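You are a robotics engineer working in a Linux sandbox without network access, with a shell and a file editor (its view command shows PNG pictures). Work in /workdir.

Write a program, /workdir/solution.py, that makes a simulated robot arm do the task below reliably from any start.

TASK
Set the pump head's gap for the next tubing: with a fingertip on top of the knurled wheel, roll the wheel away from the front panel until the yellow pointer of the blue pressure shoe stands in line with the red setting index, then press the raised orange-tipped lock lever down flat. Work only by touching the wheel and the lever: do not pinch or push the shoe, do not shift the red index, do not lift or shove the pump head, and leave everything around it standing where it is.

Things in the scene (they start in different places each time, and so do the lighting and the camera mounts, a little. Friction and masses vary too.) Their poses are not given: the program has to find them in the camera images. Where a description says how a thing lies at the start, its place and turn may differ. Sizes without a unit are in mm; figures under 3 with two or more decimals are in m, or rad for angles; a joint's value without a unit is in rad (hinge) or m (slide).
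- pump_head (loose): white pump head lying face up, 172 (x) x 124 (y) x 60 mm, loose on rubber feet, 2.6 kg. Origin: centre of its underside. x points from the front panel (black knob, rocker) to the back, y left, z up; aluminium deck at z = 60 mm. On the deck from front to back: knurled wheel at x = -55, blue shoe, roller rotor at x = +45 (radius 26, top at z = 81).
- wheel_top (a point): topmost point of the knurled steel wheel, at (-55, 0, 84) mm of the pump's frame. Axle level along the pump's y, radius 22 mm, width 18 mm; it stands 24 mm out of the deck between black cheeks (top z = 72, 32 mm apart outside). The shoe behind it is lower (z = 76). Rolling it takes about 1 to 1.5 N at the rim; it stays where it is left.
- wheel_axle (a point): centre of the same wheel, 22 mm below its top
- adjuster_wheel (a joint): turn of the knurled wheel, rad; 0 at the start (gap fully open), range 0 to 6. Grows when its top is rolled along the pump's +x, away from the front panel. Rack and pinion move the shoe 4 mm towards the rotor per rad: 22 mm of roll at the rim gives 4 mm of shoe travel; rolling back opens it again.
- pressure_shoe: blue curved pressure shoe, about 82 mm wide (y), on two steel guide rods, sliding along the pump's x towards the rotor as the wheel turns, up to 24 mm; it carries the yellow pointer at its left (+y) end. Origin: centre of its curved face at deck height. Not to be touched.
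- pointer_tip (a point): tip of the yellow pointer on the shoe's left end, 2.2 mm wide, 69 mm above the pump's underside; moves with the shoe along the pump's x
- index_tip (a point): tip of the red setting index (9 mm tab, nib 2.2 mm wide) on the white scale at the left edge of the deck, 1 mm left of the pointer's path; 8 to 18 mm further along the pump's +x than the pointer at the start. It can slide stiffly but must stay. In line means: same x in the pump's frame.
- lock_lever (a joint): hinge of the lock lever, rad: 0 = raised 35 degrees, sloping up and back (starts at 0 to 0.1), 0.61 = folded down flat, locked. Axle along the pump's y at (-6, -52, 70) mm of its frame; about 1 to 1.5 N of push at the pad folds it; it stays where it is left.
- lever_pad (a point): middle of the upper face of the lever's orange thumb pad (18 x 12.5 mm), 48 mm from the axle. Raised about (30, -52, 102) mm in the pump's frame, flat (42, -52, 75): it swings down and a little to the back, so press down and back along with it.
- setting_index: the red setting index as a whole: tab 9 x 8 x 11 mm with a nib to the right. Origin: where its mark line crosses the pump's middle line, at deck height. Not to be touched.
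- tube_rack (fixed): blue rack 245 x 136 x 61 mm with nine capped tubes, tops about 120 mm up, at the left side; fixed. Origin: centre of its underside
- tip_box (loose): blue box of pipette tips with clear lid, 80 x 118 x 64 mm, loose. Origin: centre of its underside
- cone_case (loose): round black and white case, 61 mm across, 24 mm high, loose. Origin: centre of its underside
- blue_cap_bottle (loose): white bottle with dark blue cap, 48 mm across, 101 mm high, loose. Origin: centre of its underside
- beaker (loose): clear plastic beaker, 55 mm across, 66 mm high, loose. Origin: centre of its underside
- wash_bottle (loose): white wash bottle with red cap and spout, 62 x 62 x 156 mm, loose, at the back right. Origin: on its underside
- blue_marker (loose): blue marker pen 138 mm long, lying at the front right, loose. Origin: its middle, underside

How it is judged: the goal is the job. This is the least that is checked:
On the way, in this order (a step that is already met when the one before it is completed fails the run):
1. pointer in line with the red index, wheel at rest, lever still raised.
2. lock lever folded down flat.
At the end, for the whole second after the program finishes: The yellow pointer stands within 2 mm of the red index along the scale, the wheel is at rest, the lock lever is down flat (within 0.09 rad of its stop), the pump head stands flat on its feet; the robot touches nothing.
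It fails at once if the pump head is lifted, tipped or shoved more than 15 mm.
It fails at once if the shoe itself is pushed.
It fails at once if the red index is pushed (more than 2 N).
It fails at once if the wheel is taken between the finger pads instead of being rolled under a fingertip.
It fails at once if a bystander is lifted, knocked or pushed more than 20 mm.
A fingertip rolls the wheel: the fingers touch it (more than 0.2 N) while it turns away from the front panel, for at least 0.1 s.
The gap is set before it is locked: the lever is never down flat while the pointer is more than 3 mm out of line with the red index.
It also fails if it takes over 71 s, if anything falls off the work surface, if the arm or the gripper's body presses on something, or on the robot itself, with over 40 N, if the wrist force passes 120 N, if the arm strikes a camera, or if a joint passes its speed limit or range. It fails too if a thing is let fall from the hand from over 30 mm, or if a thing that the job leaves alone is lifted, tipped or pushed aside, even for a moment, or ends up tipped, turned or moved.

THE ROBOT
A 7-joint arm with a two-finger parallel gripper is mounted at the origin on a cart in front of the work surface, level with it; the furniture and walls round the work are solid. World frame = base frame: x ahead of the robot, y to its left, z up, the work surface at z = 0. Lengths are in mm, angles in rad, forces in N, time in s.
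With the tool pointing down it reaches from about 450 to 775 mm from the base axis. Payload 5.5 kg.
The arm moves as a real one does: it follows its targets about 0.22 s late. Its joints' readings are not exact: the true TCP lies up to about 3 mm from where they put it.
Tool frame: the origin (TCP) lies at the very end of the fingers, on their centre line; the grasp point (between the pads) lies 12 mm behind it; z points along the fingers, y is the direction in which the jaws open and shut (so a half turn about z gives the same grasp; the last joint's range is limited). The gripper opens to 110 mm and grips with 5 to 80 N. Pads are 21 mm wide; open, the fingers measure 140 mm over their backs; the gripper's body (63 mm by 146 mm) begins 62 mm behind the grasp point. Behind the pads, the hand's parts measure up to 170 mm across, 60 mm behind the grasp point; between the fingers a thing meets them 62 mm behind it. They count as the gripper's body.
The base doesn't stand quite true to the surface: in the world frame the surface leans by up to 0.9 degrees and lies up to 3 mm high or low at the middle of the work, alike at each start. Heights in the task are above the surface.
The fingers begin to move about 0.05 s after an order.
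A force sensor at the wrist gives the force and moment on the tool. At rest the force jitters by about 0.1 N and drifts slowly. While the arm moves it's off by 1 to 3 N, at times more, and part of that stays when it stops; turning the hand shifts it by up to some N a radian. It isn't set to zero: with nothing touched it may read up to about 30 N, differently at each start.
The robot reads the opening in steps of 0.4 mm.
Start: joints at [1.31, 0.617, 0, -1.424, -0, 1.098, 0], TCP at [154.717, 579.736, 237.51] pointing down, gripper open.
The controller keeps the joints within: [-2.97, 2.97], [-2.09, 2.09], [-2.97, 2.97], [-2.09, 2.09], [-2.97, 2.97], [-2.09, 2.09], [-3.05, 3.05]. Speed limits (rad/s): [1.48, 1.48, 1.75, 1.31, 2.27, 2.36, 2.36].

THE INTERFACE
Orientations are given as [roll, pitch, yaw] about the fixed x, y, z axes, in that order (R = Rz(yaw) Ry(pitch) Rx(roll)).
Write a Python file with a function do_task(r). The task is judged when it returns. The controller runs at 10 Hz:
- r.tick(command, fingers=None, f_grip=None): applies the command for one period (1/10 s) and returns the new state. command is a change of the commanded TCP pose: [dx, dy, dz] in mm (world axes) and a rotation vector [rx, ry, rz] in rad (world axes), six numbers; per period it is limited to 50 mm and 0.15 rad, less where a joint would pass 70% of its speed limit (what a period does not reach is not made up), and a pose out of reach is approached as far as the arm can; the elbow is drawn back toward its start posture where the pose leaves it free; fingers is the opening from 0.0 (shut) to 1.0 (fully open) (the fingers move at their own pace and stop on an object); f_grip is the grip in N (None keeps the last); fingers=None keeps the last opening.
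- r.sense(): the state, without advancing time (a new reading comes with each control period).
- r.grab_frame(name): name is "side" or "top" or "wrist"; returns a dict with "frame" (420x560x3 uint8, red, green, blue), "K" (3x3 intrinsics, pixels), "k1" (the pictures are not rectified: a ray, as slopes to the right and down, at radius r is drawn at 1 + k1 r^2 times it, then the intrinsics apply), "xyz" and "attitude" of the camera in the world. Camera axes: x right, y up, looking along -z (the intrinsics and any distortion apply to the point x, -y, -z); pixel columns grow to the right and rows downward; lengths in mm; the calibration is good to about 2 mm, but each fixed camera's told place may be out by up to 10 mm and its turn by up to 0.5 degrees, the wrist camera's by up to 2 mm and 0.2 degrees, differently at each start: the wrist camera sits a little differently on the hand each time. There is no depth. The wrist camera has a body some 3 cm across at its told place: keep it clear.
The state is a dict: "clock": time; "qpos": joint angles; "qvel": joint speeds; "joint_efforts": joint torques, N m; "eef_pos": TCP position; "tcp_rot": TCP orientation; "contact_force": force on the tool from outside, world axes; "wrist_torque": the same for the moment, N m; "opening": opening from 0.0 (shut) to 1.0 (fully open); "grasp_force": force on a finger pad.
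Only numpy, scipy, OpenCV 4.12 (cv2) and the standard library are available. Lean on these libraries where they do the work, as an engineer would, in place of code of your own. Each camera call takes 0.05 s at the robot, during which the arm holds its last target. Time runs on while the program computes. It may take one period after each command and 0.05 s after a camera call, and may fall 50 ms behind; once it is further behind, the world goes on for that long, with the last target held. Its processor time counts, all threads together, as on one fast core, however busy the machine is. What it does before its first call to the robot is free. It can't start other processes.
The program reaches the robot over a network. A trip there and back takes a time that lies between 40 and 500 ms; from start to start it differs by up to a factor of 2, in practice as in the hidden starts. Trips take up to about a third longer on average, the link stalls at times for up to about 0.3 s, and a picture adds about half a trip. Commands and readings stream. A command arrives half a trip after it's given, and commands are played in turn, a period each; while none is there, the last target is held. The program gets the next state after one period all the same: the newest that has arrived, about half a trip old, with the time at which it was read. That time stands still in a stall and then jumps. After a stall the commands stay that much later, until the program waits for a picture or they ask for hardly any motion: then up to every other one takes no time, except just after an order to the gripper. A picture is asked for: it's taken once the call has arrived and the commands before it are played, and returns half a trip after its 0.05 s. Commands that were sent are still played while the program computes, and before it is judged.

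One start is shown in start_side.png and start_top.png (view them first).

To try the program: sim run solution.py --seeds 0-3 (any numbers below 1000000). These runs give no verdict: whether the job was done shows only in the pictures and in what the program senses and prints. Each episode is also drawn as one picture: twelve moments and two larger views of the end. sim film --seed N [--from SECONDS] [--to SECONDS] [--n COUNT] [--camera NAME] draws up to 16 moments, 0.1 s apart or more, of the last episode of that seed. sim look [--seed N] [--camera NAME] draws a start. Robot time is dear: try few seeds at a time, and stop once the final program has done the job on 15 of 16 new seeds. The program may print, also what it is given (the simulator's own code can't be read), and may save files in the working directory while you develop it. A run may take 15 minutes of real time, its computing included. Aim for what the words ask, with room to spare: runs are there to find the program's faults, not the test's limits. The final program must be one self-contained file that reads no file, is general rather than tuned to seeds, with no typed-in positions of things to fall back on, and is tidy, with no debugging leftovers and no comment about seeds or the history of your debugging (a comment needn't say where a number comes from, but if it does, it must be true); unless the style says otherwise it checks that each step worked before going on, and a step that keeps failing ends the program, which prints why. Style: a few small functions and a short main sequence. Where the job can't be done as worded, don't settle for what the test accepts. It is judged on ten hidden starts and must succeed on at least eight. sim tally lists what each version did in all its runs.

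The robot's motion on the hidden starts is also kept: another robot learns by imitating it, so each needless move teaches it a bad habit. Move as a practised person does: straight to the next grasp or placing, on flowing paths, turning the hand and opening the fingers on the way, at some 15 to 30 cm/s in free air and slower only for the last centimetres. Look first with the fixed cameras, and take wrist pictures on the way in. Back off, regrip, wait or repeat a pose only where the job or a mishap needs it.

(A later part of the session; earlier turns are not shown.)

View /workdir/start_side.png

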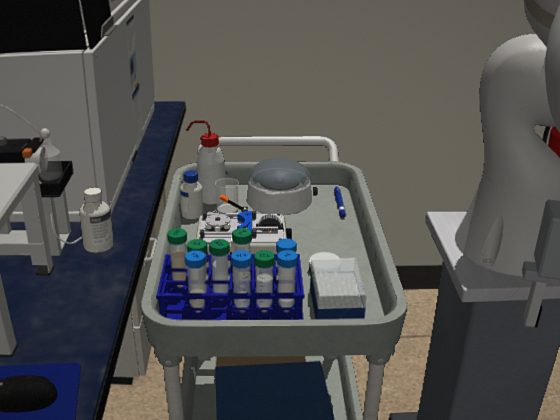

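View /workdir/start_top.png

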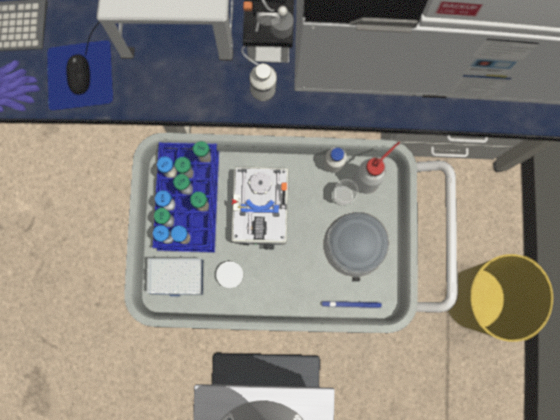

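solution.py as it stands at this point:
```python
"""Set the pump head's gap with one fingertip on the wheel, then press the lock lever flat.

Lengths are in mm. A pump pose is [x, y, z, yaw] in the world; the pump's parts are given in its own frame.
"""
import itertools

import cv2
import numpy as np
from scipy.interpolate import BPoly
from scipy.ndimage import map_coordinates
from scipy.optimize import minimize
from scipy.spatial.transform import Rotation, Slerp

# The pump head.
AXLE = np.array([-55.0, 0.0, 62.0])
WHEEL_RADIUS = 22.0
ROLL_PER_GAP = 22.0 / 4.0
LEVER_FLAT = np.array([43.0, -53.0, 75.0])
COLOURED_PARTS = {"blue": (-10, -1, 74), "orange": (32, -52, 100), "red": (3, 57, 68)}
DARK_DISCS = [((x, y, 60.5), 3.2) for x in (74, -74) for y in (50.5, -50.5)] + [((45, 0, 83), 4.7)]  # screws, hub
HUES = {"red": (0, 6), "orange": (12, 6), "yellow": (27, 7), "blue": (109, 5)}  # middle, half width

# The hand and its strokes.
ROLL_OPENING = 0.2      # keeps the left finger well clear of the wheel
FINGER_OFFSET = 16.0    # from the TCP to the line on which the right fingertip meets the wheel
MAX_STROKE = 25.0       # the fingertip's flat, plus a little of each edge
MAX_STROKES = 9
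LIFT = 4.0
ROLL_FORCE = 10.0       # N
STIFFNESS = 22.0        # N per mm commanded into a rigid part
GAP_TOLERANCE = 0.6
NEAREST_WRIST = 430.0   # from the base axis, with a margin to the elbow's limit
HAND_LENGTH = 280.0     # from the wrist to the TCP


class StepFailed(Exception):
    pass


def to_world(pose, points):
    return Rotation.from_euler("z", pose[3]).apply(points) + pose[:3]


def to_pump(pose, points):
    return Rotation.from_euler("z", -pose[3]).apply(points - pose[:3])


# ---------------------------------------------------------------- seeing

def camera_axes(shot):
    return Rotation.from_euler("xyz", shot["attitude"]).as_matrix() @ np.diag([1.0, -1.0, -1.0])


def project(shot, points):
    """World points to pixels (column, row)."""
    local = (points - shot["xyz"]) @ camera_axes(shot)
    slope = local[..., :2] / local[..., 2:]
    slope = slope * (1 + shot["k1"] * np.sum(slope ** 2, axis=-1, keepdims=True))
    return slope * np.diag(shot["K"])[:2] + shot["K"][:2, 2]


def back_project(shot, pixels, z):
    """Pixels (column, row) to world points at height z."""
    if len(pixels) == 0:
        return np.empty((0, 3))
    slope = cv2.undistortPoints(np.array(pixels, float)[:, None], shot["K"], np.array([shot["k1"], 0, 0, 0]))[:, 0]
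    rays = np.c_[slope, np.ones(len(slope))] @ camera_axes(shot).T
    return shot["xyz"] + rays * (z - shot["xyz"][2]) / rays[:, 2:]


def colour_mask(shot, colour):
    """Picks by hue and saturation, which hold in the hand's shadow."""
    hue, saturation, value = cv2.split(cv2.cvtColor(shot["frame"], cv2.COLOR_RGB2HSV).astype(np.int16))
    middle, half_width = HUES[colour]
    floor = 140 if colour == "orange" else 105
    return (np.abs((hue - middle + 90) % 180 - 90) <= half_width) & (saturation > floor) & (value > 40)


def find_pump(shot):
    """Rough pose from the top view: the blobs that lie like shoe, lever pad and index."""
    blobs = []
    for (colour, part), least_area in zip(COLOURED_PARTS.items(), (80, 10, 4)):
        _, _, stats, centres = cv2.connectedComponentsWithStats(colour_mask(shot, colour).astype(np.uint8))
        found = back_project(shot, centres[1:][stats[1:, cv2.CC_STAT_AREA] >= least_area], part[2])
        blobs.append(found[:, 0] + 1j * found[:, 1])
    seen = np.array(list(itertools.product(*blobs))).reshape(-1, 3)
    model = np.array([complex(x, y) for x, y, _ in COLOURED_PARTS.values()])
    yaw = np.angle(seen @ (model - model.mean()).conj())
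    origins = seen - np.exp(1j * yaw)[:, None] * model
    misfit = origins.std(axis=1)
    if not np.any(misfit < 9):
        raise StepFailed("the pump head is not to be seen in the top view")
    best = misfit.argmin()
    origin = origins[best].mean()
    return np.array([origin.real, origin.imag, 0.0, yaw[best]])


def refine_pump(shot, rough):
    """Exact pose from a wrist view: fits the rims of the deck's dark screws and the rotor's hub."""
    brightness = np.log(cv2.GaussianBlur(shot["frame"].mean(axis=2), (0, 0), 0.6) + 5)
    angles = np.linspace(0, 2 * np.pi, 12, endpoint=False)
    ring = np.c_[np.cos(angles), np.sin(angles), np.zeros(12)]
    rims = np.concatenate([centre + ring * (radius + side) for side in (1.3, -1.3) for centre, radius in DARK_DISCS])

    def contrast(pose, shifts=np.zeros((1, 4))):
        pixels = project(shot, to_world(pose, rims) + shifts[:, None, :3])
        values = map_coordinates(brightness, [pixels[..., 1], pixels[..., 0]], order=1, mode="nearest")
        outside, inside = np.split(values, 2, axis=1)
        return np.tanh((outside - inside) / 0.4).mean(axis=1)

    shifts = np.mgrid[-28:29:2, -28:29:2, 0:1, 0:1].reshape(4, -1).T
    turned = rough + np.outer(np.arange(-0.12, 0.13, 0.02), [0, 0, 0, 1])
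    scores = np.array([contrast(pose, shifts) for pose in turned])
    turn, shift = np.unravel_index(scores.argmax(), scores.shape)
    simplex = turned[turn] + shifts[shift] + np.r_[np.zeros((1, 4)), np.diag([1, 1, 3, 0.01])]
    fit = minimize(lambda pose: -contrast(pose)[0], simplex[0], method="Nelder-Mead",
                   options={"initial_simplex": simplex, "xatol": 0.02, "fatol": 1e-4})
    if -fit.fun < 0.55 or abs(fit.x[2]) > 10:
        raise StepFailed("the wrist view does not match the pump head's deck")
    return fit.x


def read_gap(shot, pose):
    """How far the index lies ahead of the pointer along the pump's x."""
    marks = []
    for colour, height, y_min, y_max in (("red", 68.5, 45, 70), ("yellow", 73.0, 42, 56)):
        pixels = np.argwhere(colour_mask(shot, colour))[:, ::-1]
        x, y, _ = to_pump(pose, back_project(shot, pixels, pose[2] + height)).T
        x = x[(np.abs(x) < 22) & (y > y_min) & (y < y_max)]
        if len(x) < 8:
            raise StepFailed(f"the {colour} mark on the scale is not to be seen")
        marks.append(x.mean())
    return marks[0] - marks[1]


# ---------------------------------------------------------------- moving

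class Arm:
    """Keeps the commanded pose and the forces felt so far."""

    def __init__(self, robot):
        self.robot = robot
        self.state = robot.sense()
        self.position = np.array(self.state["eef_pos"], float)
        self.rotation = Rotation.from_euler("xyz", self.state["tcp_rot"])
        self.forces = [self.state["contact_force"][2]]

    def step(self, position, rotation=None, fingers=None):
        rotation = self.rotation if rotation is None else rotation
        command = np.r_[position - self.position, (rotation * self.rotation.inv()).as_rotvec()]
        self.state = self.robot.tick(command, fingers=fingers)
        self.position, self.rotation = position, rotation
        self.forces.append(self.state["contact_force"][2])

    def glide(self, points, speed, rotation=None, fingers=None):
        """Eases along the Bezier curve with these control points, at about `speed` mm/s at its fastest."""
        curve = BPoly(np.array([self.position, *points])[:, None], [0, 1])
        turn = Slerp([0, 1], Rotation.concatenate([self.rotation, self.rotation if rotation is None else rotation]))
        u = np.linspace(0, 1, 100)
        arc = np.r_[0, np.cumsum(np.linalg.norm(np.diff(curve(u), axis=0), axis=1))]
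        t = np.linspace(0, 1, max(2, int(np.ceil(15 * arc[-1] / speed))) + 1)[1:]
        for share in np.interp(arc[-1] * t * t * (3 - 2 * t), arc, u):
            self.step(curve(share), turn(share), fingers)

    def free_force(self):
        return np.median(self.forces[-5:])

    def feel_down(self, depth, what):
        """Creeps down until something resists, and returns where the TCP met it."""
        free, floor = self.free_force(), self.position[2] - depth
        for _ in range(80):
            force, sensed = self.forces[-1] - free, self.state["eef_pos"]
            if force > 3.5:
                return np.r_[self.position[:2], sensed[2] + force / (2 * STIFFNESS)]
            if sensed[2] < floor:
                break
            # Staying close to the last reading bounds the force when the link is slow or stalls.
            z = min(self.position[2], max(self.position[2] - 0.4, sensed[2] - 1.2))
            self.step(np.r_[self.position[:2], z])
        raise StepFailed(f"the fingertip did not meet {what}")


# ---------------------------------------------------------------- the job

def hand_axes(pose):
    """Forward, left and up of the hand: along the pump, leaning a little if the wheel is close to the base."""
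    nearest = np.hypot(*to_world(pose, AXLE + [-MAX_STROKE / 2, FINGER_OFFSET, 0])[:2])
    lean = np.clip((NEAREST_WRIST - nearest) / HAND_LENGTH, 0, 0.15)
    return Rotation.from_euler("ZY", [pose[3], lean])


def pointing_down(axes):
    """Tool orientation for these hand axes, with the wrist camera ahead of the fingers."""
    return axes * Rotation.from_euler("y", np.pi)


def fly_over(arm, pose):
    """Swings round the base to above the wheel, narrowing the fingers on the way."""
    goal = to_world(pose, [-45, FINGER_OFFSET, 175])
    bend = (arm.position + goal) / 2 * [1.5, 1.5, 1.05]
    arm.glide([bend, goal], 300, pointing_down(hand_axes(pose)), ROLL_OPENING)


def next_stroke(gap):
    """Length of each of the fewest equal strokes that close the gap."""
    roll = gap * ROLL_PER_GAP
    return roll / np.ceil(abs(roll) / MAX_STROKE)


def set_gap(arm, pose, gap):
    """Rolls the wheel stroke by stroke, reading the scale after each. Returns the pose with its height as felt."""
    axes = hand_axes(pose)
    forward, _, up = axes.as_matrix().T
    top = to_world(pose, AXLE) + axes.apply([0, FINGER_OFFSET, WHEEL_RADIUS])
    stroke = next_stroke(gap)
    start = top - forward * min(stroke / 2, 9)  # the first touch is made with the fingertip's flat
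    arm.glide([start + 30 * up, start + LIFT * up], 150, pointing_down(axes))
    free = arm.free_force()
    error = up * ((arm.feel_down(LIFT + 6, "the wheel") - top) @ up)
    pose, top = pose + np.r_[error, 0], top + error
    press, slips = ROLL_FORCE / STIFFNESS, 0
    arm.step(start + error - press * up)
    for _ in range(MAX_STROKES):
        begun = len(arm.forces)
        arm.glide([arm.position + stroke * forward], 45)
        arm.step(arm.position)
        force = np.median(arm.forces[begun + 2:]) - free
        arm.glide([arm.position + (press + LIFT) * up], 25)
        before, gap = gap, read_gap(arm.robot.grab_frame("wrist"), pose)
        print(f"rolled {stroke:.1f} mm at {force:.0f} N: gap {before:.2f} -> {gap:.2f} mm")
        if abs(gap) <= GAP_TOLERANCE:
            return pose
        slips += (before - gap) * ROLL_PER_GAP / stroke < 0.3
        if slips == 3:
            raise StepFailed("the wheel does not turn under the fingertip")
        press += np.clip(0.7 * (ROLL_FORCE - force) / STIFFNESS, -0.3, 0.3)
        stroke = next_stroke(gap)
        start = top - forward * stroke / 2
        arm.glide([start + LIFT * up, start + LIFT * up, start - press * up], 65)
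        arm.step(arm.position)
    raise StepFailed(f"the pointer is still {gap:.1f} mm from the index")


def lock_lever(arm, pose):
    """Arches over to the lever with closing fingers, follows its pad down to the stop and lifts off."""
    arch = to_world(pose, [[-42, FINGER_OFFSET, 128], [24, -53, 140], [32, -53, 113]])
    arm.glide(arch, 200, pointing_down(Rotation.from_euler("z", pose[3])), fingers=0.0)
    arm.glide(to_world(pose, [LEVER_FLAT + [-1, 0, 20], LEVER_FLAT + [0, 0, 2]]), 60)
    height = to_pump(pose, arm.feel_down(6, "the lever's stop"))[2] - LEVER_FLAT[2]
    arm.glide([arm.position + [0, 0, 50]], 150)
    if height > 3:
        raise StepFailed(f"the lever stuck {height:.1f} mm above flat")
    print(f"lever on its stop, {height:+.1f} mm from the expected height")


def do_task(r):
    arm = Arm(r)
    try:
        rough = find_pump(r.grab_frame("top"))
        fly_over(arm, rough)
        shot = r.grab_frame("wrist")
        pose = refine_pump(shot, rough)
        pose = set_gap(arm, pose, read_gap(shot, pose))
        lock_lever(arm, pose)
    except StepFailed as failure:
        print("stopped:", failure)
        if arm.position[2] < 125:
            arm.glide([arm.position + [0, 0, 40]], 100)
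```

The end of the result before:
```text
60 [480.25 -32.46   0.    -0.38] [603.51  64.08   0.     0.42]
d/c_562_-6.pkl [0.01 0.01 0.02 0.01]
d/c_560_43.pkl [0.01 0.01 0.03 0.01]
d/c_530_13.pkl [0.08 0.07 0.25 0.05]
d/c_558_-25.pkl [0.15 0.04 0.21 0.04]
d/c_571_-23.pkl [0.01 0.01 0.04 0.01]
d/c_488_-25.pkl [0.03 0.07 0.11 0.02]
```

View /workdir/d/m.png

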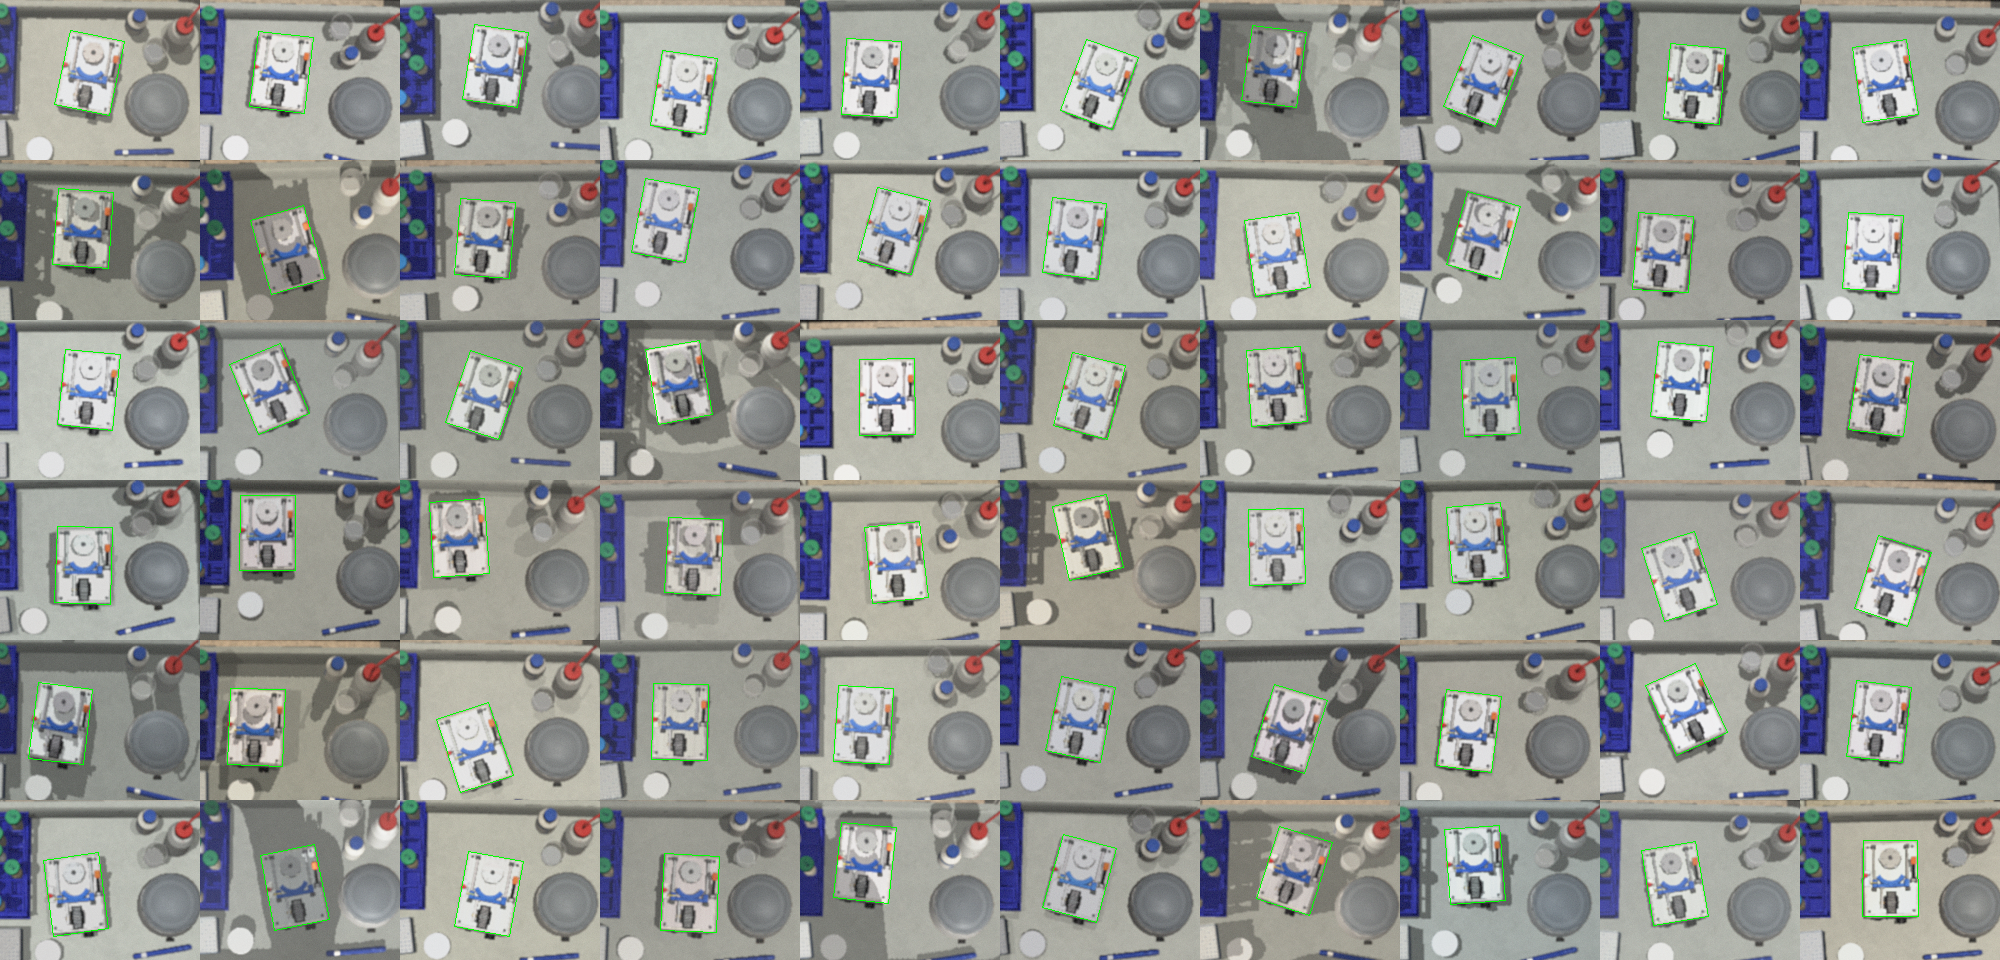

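```bash
cd /workdir; sim run solution.py --seeds 106,107,111,121,138,142,151,156
```

```text
seed 106: ran (23.13 s, 0.11 s of it while the program computed)
  peaks (forces smoothed over 0.04 s; joint_speed as a share of its limit): {'wrist_N': 20.56, 'joint_speed': 0.32}
  printed:
    rolled 24.3 mm at 11 N: gap 17.65 -> 13.44 mm
    rolled 24.6 mm at 11 N: gap 13.44 -> 8.85 mm
    rolled 24.3 mm at 10 N: gap 8.85 -> 4.63 mm
    rolled 12.7 mm at 10 N: gap 4.63 -> 2.42 mm
    rolled 13.3 mm at 10 N: gap 2.42 -> 0.33 mm
    lever on its stop, -0.9 mm from the expected height
seed 107: ran (21.72 s, 0.12 s of it while the program computed)
  peaks (forces smoothed over 0.04 s; joint_speed as a share of its limit): {'wrist_N': 21.66, 'joint_speed': 0.28}
  printed:
    rolled 23.9 mm at 14 N: gap 17.38 -> 13.08 mm
    rolled 24.0 mm at 11 N: gap 13.08 -> 9.01 mm
    rolled 24.8 mm at 11 N: gap 9.01 -> 4.71 mm
    rolled 13.0 mm at 10 N: gap 4.71 -> 2.65 mm
    rolled 14.6 mm at 10 N: gap 2.65 -> 0.16 mm
    lever on its stop, -1.2 mm from the expected height
seed 111: ran (20.35 s, 0.1 s of it while the program computed)
  peaks (forces smoothed over 0.04 s; joint_speed as a share of its limit): {'wrist_N': 18.07, 'joint_speed': 0.37}
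  printed:
    rolled 19.5 mm at 12 N: gap 14.19 -> 10.55 mm
    rolled 19.3 mm at 11 N: gap 10.55 -> 7.27 mm
    rolled 20.0 mm at 10 N: gap 7.27 -> 3.74 mm
    rolled 20.6 mm at 11 N: gap 3.74 -> 0.33 mm
    lever on its stop, -0.6 mm from the expected height
seed 121: ran (20.79 s, 0.12 s of it while the program computed)
  peaks (forces smoothed over 0.04 s; joint_speed as a share of its limit): {'wrist_N': 17.43, 'joint_speed': 0.43}
  printed:
    rolled 23.5 mm at 11 N: gap 12.80 -> 8.75 mm
    rolled 24.1 mm at 10 N: gap 8.75 -> 4.56 mm
    rolled 12.5 mm at 9 N: gap 4.56 -> 2.63 mm
    rolled 14.4 mm at 10 N: gap 2.63 -> 0.28 mm
    lever on its stop, -0.4 mm from the expected height
seed 138: ran (20.53 s, 0.08 s of it while the program computed)
  peaks (forces smoothed over 0.04 s; joint_speed as a share of its limit): {'wrist_N': 20.51, 'joint_speed': 0.38}
  printed:
    rolled 22.5 mm at 13 N: gap 16.36 -> 12.66 mm
    rolled 23.2 mm at 11 N: gap 12.66 -> 8.47 mm
    rolled 23.3 mm at 11 N: gap 8.47 -> 4.48 mm
    rolled 24.6 mm at 10 N: gap 4.48 -> 0.37 mm
    lever on its stop, -0.6 mm from the expected height
seed 142: ran (21.78 s, 0.12 s of it while the program computed)
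  peaks (forces smoothed over 0.04 s; joint_speed as a share of its limit): {'wrist_N': 20.9, 'joint_speed': 0.31}
  printed:
    rolled 21.1 mm at 13 N: gap 15.32 -> 11.81 mm
    rolled 21.6 mm at 10 N: gap 11.81 -> 7.91 mm
    rolled 21.8 mm at 11 N: gap 7.91 -> 4.04 mm
    rolled 22.2 mm at 10 N: gap 4.04 -> 0.43 mm
    lever on its stop, -0.4 mm from the expected height
seed 151: ran (19.87 s, 0.09 s of it while the program computed)
  peaks (forces smoothed over 0.04 s; joint_speed as a share of its limit): {'wrist_N': 23.81, 'joint_speed': 0.34}
  printed:
    rolled 23.2 mm at 13 N: gap 12.66 -> 8.47 mm
    rolled 23.3 mm at 10 N: gap 8.47 -> 4.30 mm
    rolled 23.7 mm at 11 N: gap 4.30 -> -0.00 mm
    lever on its stop, -0.7 mm from the expected height
seed 156: ran (18.87 s, 0.11 s of it while the program computed)
  peaks (forces smoothed over 0.04 s; joint_speed as a share of its limit): {'wrist_N': 20.33, 'joint_speed': 0.29}
  printed:
    rolled 19.1 mm at 13 N: gap 10.43 -> 7.03 mm
    rolled 19.3 mm at 10 N: gap 7.03 -> 3.53 mm
    rolled 19.4 mm at 11 N: gap 3.53 -> 0.06 mm
    lever on its stop, -1.0 mm from the expected height
seed 106 drawn, picture: /workdir/pics/film_21_106.png
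seed 107 drawn, picture: /workdir/pics/film_21_107.png
seed 111 drawn, picture: /workdir/pics/film_21_111.png
seed 121 drawn, picture: /workdir/pics/film_21_121.png
seed 138 drawn, picture: /workdir/pics/film_21_138.png
seed 142 drawn, picture: /workdir/pics/film_21_142.png
seed 151 drawn, picture: /workdir/pics/film_21_151.png
seed 156 drawn, picture: /workdir/pics/film_21_156.png
8 run
```

```bash
cd /workdir; python3 - <<'E'
s=open('solution.py').read()
def rep(a,b):
    global s
    assert s.count(a)==1,a
    s=s.replace(a,b)
rep('''MAX_STROKE = 25.0       # the fingertip's flat, plus a little of each edge
MAX_STROKES = 9
''','''ROLL_PER_STROKE = 25.0  # the fingertip's flat, plus a little of each edge
LANDING_LOSS = 0.8      # travel before the fingertip grips
MAX_STROKE = 28.0
SPARE_STROKES = 5
''')
rep('''def next_stroke(gap):
    """Length of each of the fewest equal strokes that close the gap."""
    roll = gap * ROLL_PER_GAP
    return roll / np.ceil(abs(roll) / MAX_STROKE)
''','''def next_stroke(gap, strokes_left):
    """Signed length of each of the equal strokes that close the gap."""
    length = abs(gap) * ROLL_PER_GAP / max(strokes_left, 1) + LANDING_LOSS
    return np.copysign(min(length, MAX_STROKE), gap)
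''')
rep('''    stroke = next_stroke(gap)
    start = top - forward * min''','''    planned = int(np.ceil(abs(gap) * ROLL_PER_GAP / ROLL_PER_STROKE))
    stroke = next_stroke(gap, planned)
    start = top - forward * min''')
rep("for _ in range(MAX_STROKES):","for done in range(1, planned + SPARE_STROKES + 1):")
rep("        stroke = next_stroke(gap)\n","        stroke = next_stroke(gap, planned - done)\n")
rep("min(stroke / 2, 9)  # the first touch is made with the fingertip's flat","min(stroke / 2, 10)  # the first touch is made with the fingertip's flat")
open('solution.py','w').write(s)
E
sim run solution.py --seeds 200-207 | grep -v drawn
```

```text
seed 200: ran (17.67 s, 0.12 s of it while the program computed)
  peaks (forces smoothed over 0.04 s; joint_speed as a share of its limit): {'wrist_N': 15.91, 'joint_speed': 0.33}
  printed:
    rolled 22.9 mm at 13 N: gap 12.04 -> 8.05 mm
    rolled 22.9 mm at 11 N: gap 8.05 -> 3.81 mm
    rolled 21.7 mm at 11 N: gap 3.81 -> 0.22 mm
    lever on its stop, -0.7 mm from the expected height
seed 201: ran (21.1 s, 0.09 s of it while the program computed)
  peaks (forces smoothed over 0.04 s; joint_speed as a share of its limit): {'wrist_N': 19.15, 'joint_speed': 0.3}
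  printed:
    rolled 20.8 mm at 14 N: gap 14.51 -> 10.92 mm
    rolled 20.8 mm at 10 N: gap 10.92 -> 7.32 mm
    rolled 20.9 mm at 10 N: gap 7.32 -> 3.71 mm
    rolled 21.2 mm at 11 N: gap 3.71 -> 0.03 mm
    lever on its stop, -0.9 mm from the expected height
seed 202: ran (16.93 s, 0.12 s of it while the program computed)
  peaks (forces smoothed over 0.04 s; joint_speed as a share of its limit): {'wrist_N': 22.52, 'joint_speed': 0.28}
  printed:
    rolled 25.1 mm at 17 N: gap 8.85 -> 4.54 mm
    rolled 25.8 mm at 12 N: gap 4.54 -> 0.02 mm
    lever on its stop, -0.7 mm from the expected height
seed 203: ran (18.55 s, 0.08 s of it while the program computed)
  peaks (forces smoothed over 0.04 s; joint_speed as a share of its limit): {'wrist_N': 20.69, 'joint_speed': 0.34}
  printed:
    rolled 21.7 mm at 14 N: gap 11.42 -> 7.67 mm
    rolled 21.9 mm at 11 N: gap 7.67 -> 3.70 mm
    rolled 21.2 mm at 11 N: gap 3.70 -> -0.10 mm
    lever on its stop, -0.8 mm from the expected height
seed 204: ran (20.02 s, 0.08 s of it while the program computed)
  peaks (forces smoothed over 0.04 s; joint_speed as a share of its limit): {'wrist_N': 19.1, 'joint_speed': 0.28}
  printed:
    rolled 19.9 mm at 14 N: gap 13.88 -> 10.39 mm
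    rolled 19.8 mm at 11 N: gap 10.39 -> 6.86 mm
    rolled 19.7 mm at 10 N: gap 6.86 -> 3.49 mm
    rolled 20.0 mm at 11 N: gap 3.49 -> 0.04 mm
    lever on its stop, -1.0 mm from the expected height
seed 205: ran (19.33 s, 0.16 s of it while the program computed)
  peaks (forces smoothed over 0.04 s; joint_speed as a share of its limit): {'wrist_N': 21.92, 'joint_speed': 0.29}
  printed:
    rolled 21.0 mm at 12 N: gap 11.03 -> 7.13 mm
    rolled 20.4 mm at 10 N: gap 7.13 -> 3.68 mm
    rolled 21.0 mm at 11 N: gap 3.68 -> -0.03 mm
    lever on its stop, -0.9 mm from the expected height
seed 206: ran (20.45 s, 0.12 s of it while the program computed)
  peaks (forces smoothed over 0.04 s; joint_speed as a share of its limit): {'wrist_N': 15.99, 'joint_speed': 0.35}
  printed:
    rolled 24.1 mm at 12 N: gap 16.95 -> 12.58 mm
    rolled 23.9 mm at 11 N: gap 12.58 -> 8.45 mm
    rolled 24.0 mm at 10 N: gap 8.45 -> 4.21 mm
    rolled 24.0 mm at 11 N: gap 4.21 -> -0.12 mm
    lever on its stop, -0.8 mm from the expected height
seed 207: ran (18.73 s, 0.09 s of it while the program computed)
  peaks (forces smoothed over 0.04 s; joint_speed as a share of its limit): {'wrist_N': 18.88, 'joint_speed': 0.28}
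  printed:
    rolled 20.5 mm at 13 N: gap 10.74 -> 7.04 mm
    rolled 20.2 mm at 10 N: gap 7.04 -> 3.61 mm
    rolled 20.7 mm at 10 N: gap 3.61 -> -0.17 mm
    lever on its stop, -1.2 mm from the expected height
8 run
```

```bash
cd /workdir; sim run solution.py --seeds 208-215 | grep -v drawn; python3 -c "
import cv2,glob,numpy as np
fs=[sorted(glob.glob(f'pics/film_*_{s}.png'))[-1] for s in range(200,216)]
i=[cv2.imread(n) for n in fs]
w=[cv2.resize(x[790:1050,110:430],None,fx=1.5,fy=1.5,interpolation=cv2.INTER_CUBIC) for x in i]
cv2.imwrite('d/m.png',np.vstack([np.hstack(w[k*4:k*4+4]) for k in range(4)]))
w=[cv2.resize(x[790:1040,730:1090],None,fx=1.3,fy=1.3) for x in i]
cv2.imwrite('d/m2.png',np.vstack([np.hstack(w[k*4:k*4+4]) for k in range(4)]))"; sim tally
```

View /workdir/d/m.png

View /workdir/d/m2.png

```text
seed 208: ran (21.21 s, 0.16 s of it while the program computed)
  peaks (forces smoothed over 0.04 s; joint_speed as a share of its limit): {'wrist_N': 21.34, 'joint_speed': 0.29}
  printed:
    rolled 20.1 mm at 14 N: gap 14.02 -> 10.65 mm
    rolled 20.3 mm at 10 N: gap 10.65 -> 6.95 mm
    rolled 19.9 mm at 11 N: gap 6.95 -> 3.51 mm
    rolled 20.1 mm at 11 N: gap 3.51 -> -0.06 mm
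    lever on its stop, -1.0 mm from the expected height
seed 209: ran (19.09 s, 0.19 s of it while the program computed)
  peaks (forces smoothed over 0.04 s; joint_speed as a share of its limit): {'wrist_N': 20.74, 'joint_speed': 0.3}
  printed:
    rolled 17.7 mm at 12 N: gap 9.24 -> 6.02 mm
    rolled 17.3 mm at 9 N: gap 6.02 -> 3.09 mm
    rolled 17.8 mm at 10 N: gap 3.09 -> -0.01 mm
    lever on its stop, -1.0 mm from the expected height
seed 210: ran (18.95 s, 0.06 s of it while the program computed)
  peaks (forces smoothed over 0.04 s; joint_speed as a share of its limit): {'wrist_N': 20.78, 'joint_speed': 0.34}
  printed:
    rolled 19.4 mm at 15 N: gap 10.12 -> 6.36 mm
    rolled 18.3 mm at 10 N: gap 6.36 -> 3.19 mm
    rolled 18.3 mm at 11 N: gap 3.19 -> 0.10 mm
    lever on its stop, -0.6 mm from the expected height
seed 211: ran (20.92 s)
  peaks (forces smoothed over 0.04 s; joint_speed as a share of its limit): {'wrist_N': 16.67, 'joint_speed': 0.29}
  printed:
    rolled 19.6 mm at 12 N: gap 13.68 -> 10.14 mm
    rolled 19.4 mm at 10 N: gap 10.14 -> 6.74 mm
    rolled 19.3 mm at 9 N: gap 6.74 -> 3.31 mm
    rolled 19.0 mm at 12 N: gap 3.31 -> 0.13 mm
    lever on its stop, -1.0 mm from the expected height
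seed 212: ran (18.57 s, 0.1 s of it while the program computed)
  peaks (forces smoothed over 0.04 s; joint_speed as a share of its limit): {'wrist_N': 21.96, 'joint_speed': 0.29}
  printed:
    rolled 22.4 mm at 21 N: gap 11.76 -> 7.59 mm
    rolled 21.7 mm at 12 N: gap 7.59 -> 3.86 mm
    rolled 22.0 mm at 12 N: gap 3.86 -> -0.12 mm
    lever on its stop, -0.8 mm from the expected height
seed 213: ran (19.05 s, 0.18 s of it while the program computed)
  peaks (forces smoothed over 0.04 s; joint_speed as a share of its limit): {'wrist_N': 18.05, 'joint_speed': 0.3}
  printed:
    rolled 22.8 mm at 15 N: gap 11.99 -> 7.75 mm
    rolled 22.1 mm at 12 N: gap 7.75 -> 3.88 mm
    rolled 22.1 mm at 11 N: gap 3.88 -> -0.01 mm
    lever on its stop, -0.9 mm from the expected height
seed 214: ran (19.5 s, 0.1 s of it while the program computed)
  peaks (forces smoothed over 0.04 s; joint_speed as a share of its limit): {'wrist_N': 25.12, 'joint_speed': 0.31}
  printed:
    rolled 24.9 mm at 14 N: gap 13.16 -> 8.72 mm
    rolled 24.8 mm at 11 N: gap 8.72 -> 4.35 mm
    rolled 24.7 mm at 11 N: gap 4.35 -> -0.03 mm
    lever on its stop, -0.7 mm from the expected height
seed 215: ran (17.65 s)
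  peaks (forces smoothed over 0.04 s; joint_speed as a share of its limit): {'wrist_N': 19.74, 'joint_speed': 0.32}
  printed:
    rolled 22.6 mm at 14 N: gap 11.87 -> 7.81 mm
    rolled 22.3 mm at 12 N: gap 7.81 -> 3.96 mm
    rolled 22.6 mm at 11 N: gap 3.96 -> 0.02 mm
    lever on its stop, -0.7 mm from the expected height
8 run
version 1, p0.py: 2 runs, on seeds 0-1; peak wrist force 0 N, highest fall 0 mm, largest shift of a thing to be left alone 0 mm
version 2, t.py: 3 runs, on seeds 0,3,11; peak wrist force 2 N, highest fall 0 mm, largest shift of a thing to be left alone 0 mm
version 3, t.py: 1 runs, on seeds 11; peak wrist force 2 N, highest fall 0 mm, largest shift of a thing to be left alone 0 mm
version 4, t.py: 1 runs, on seeds 0; peak wrist force 19 N, highest fall 0 mm, largest shift of a thing to be left alone 0 mm
version 5, t.py: 2 runs, on seeds 0,11; peak wrist force 18 N, highest fall 0 mm, largest shift of a thing to be left alone 0 mm
version 6, t.py: 4 runs, on seeds 3,7,13,20; peak wrist force 22 N, highest fall 0 mm, largest shift of a thing to be left alone 0 mm
version 7, solution.py: 8 runs, on seeds 106-107,111,121,138,142,151,156; peak wrist force 24 N, highest fall 0 mm, largest shift of a thing to be left alone 0 mm
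version 8, solution.py as it stands: 16 runs, on seeds 200-215; peak wrist force 25 N, highest fall 0 mm, largest shift of a thing to be left alone 0 mm
```

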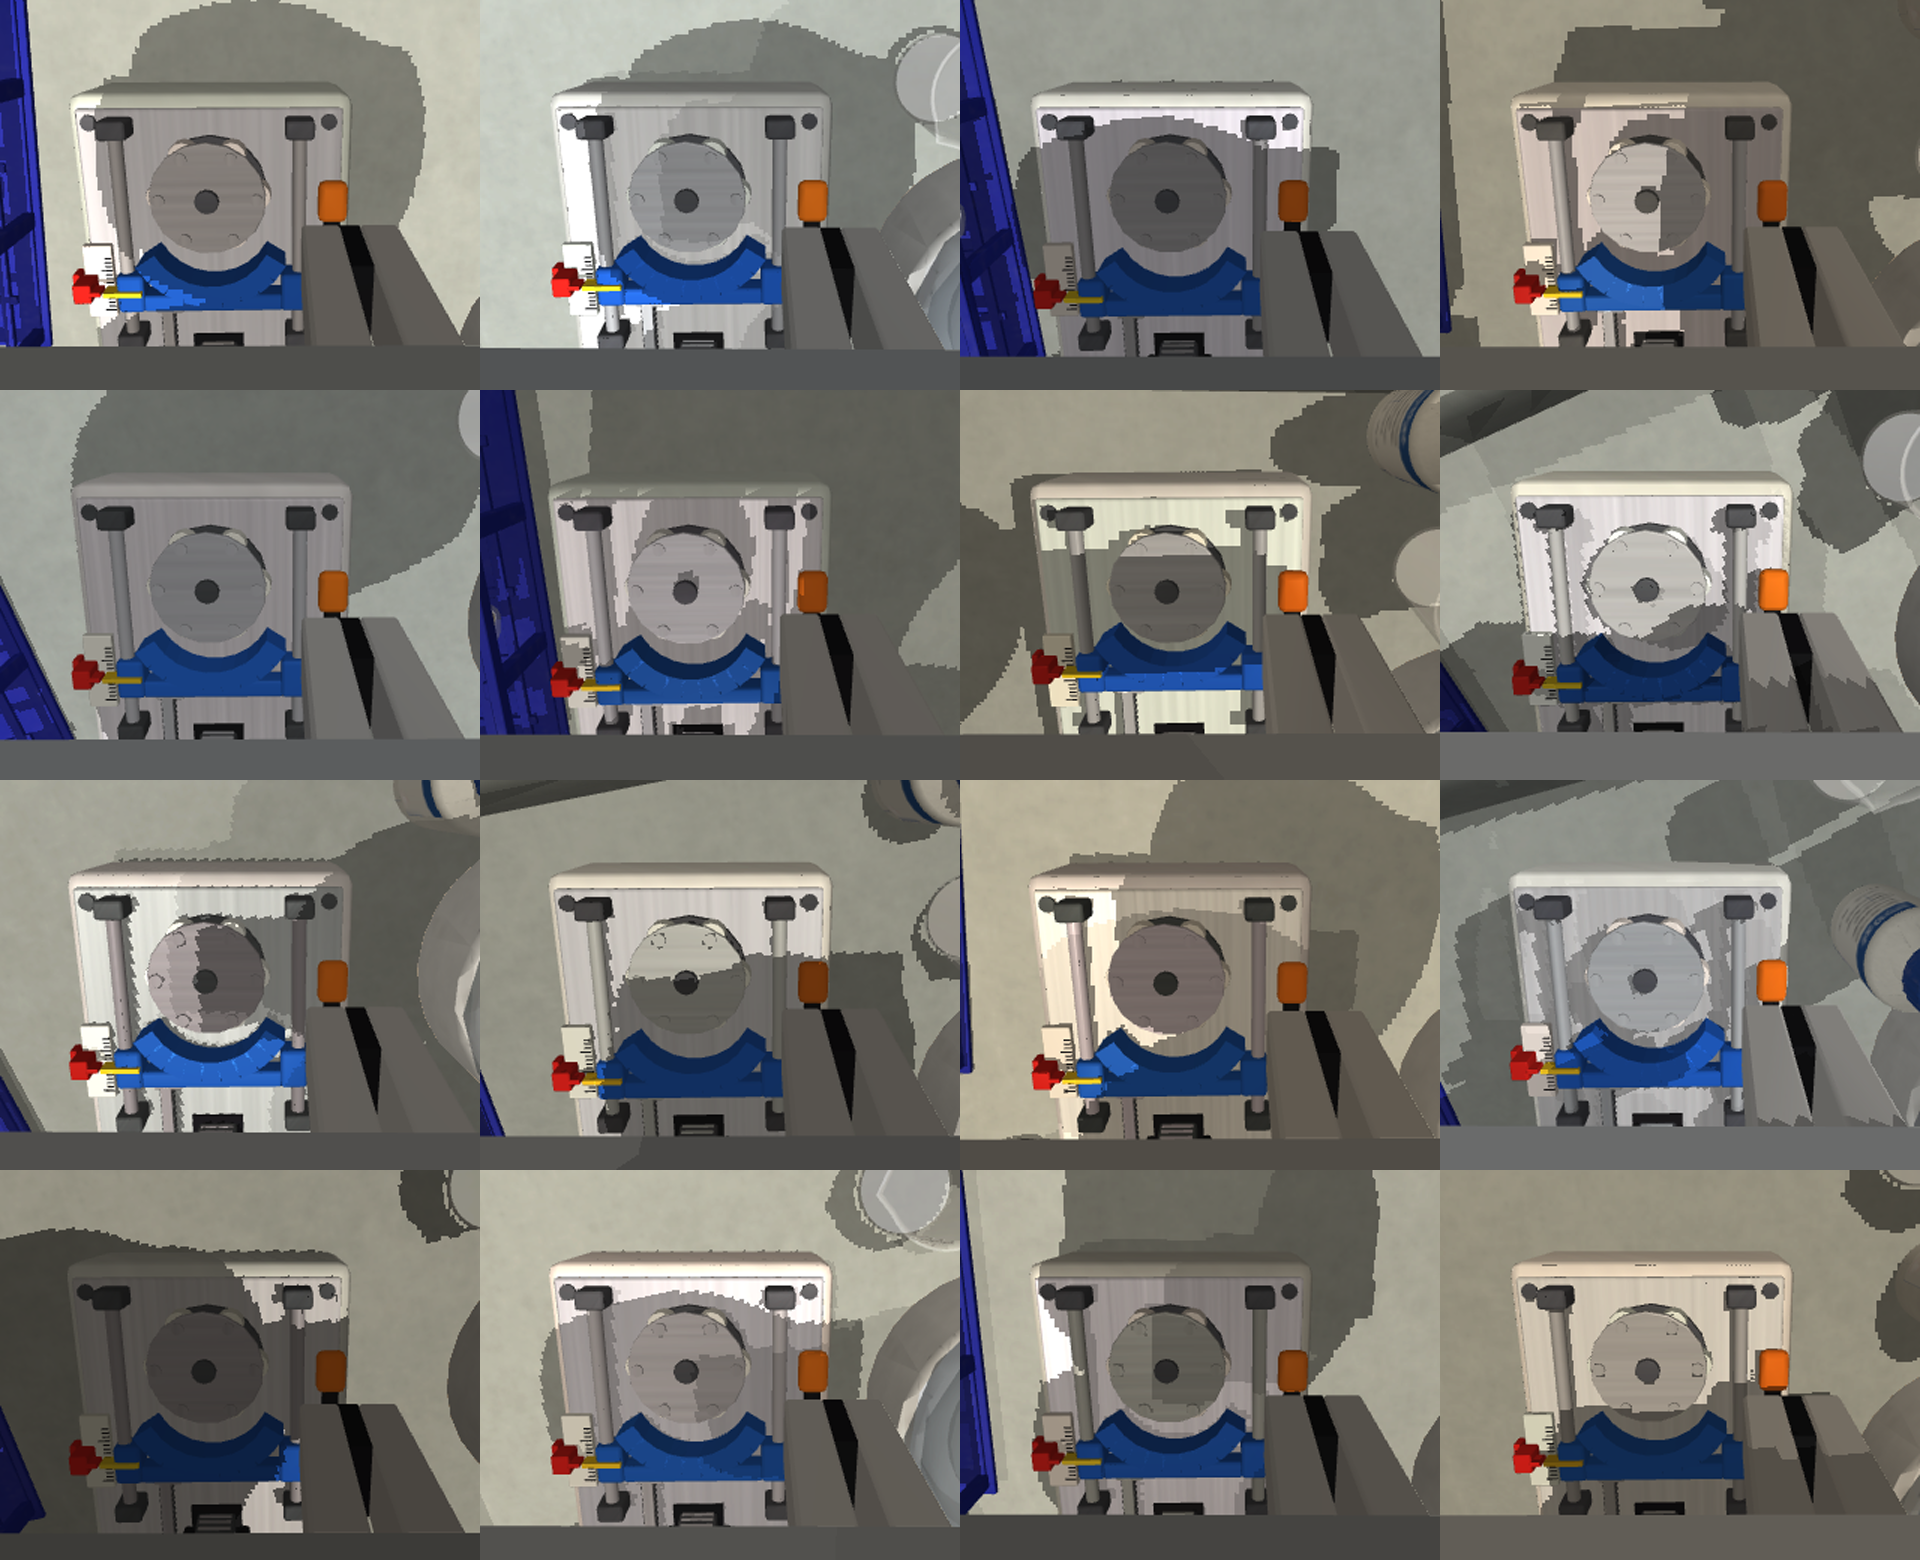

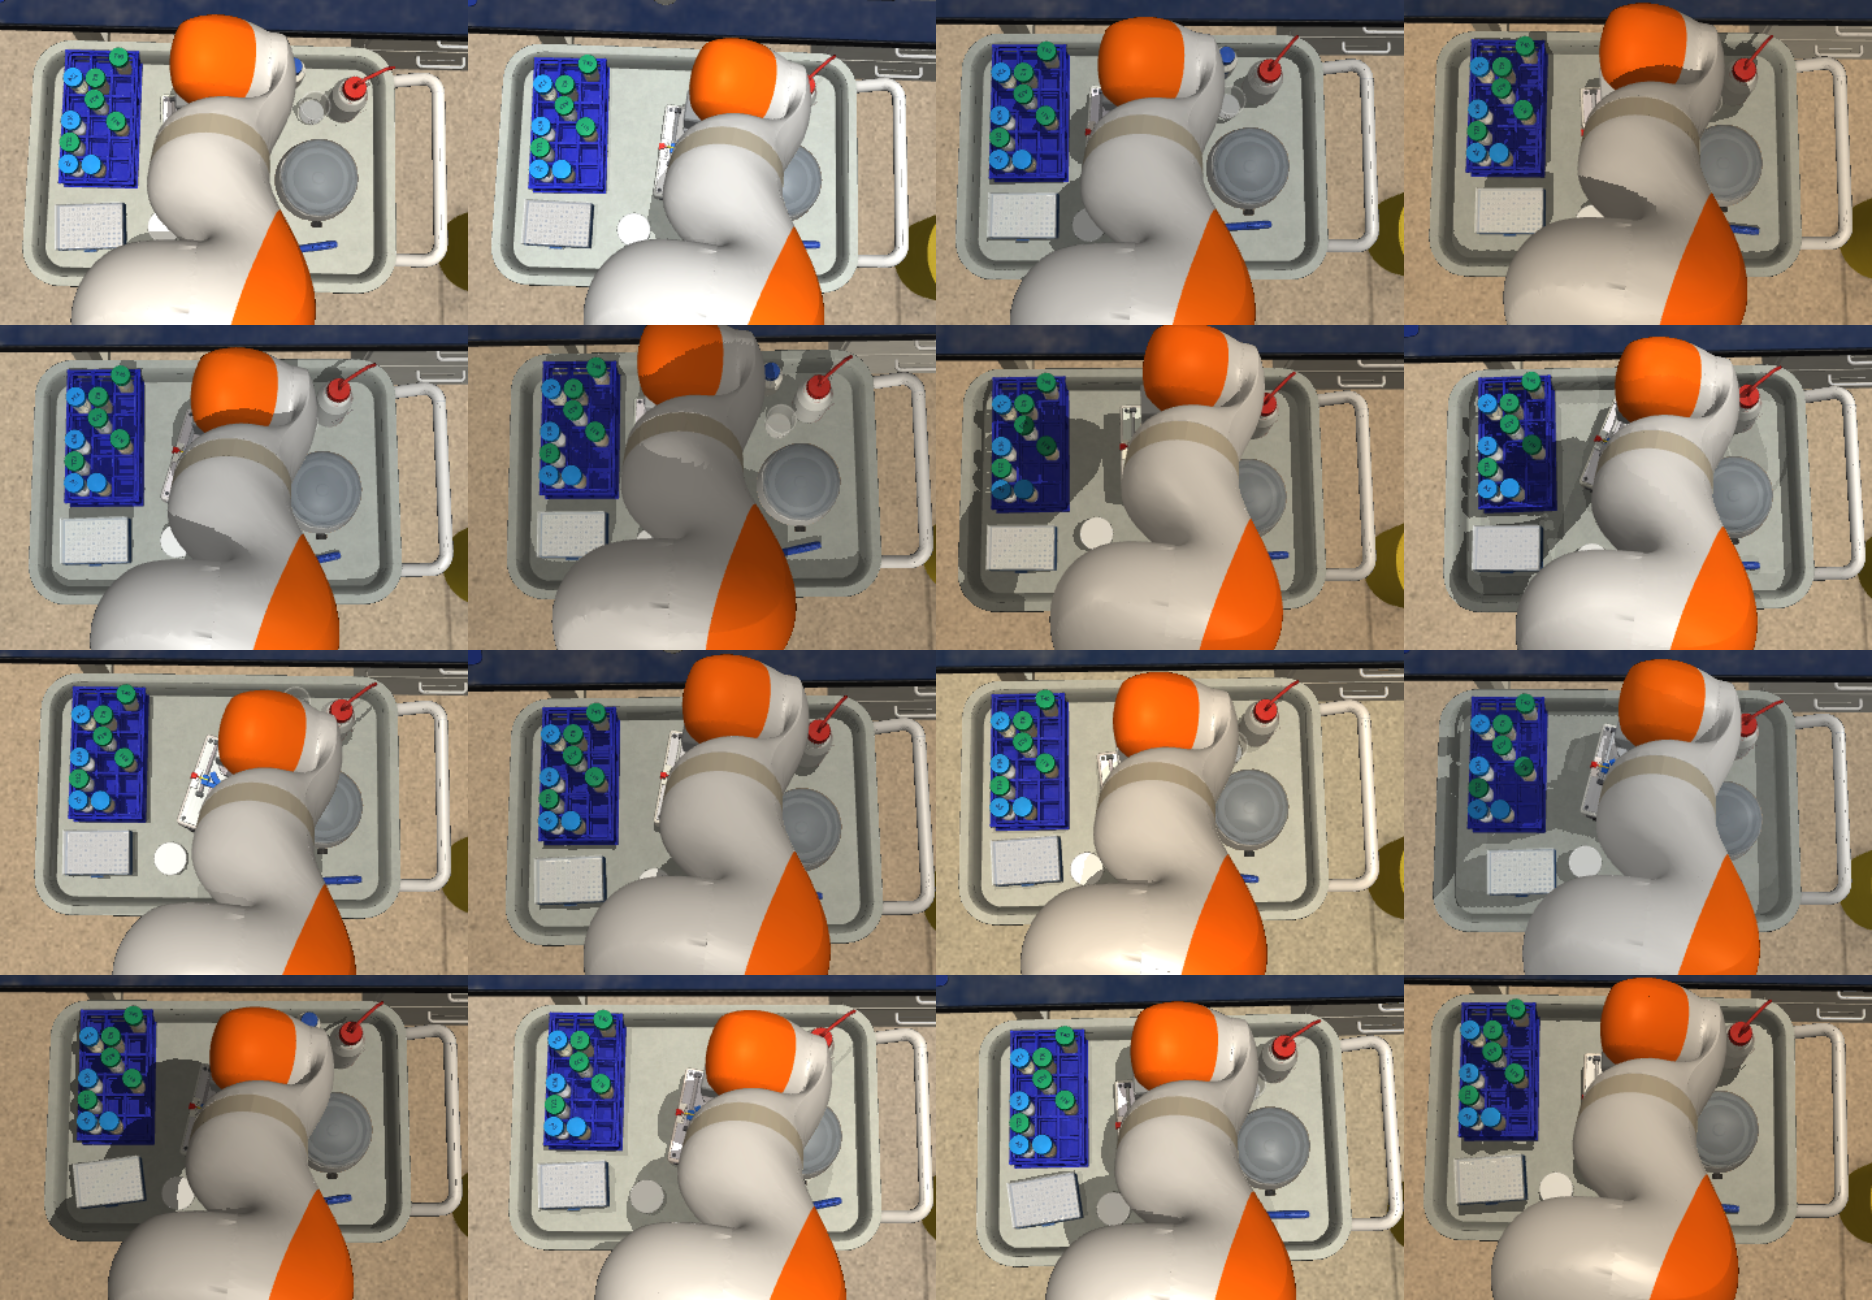

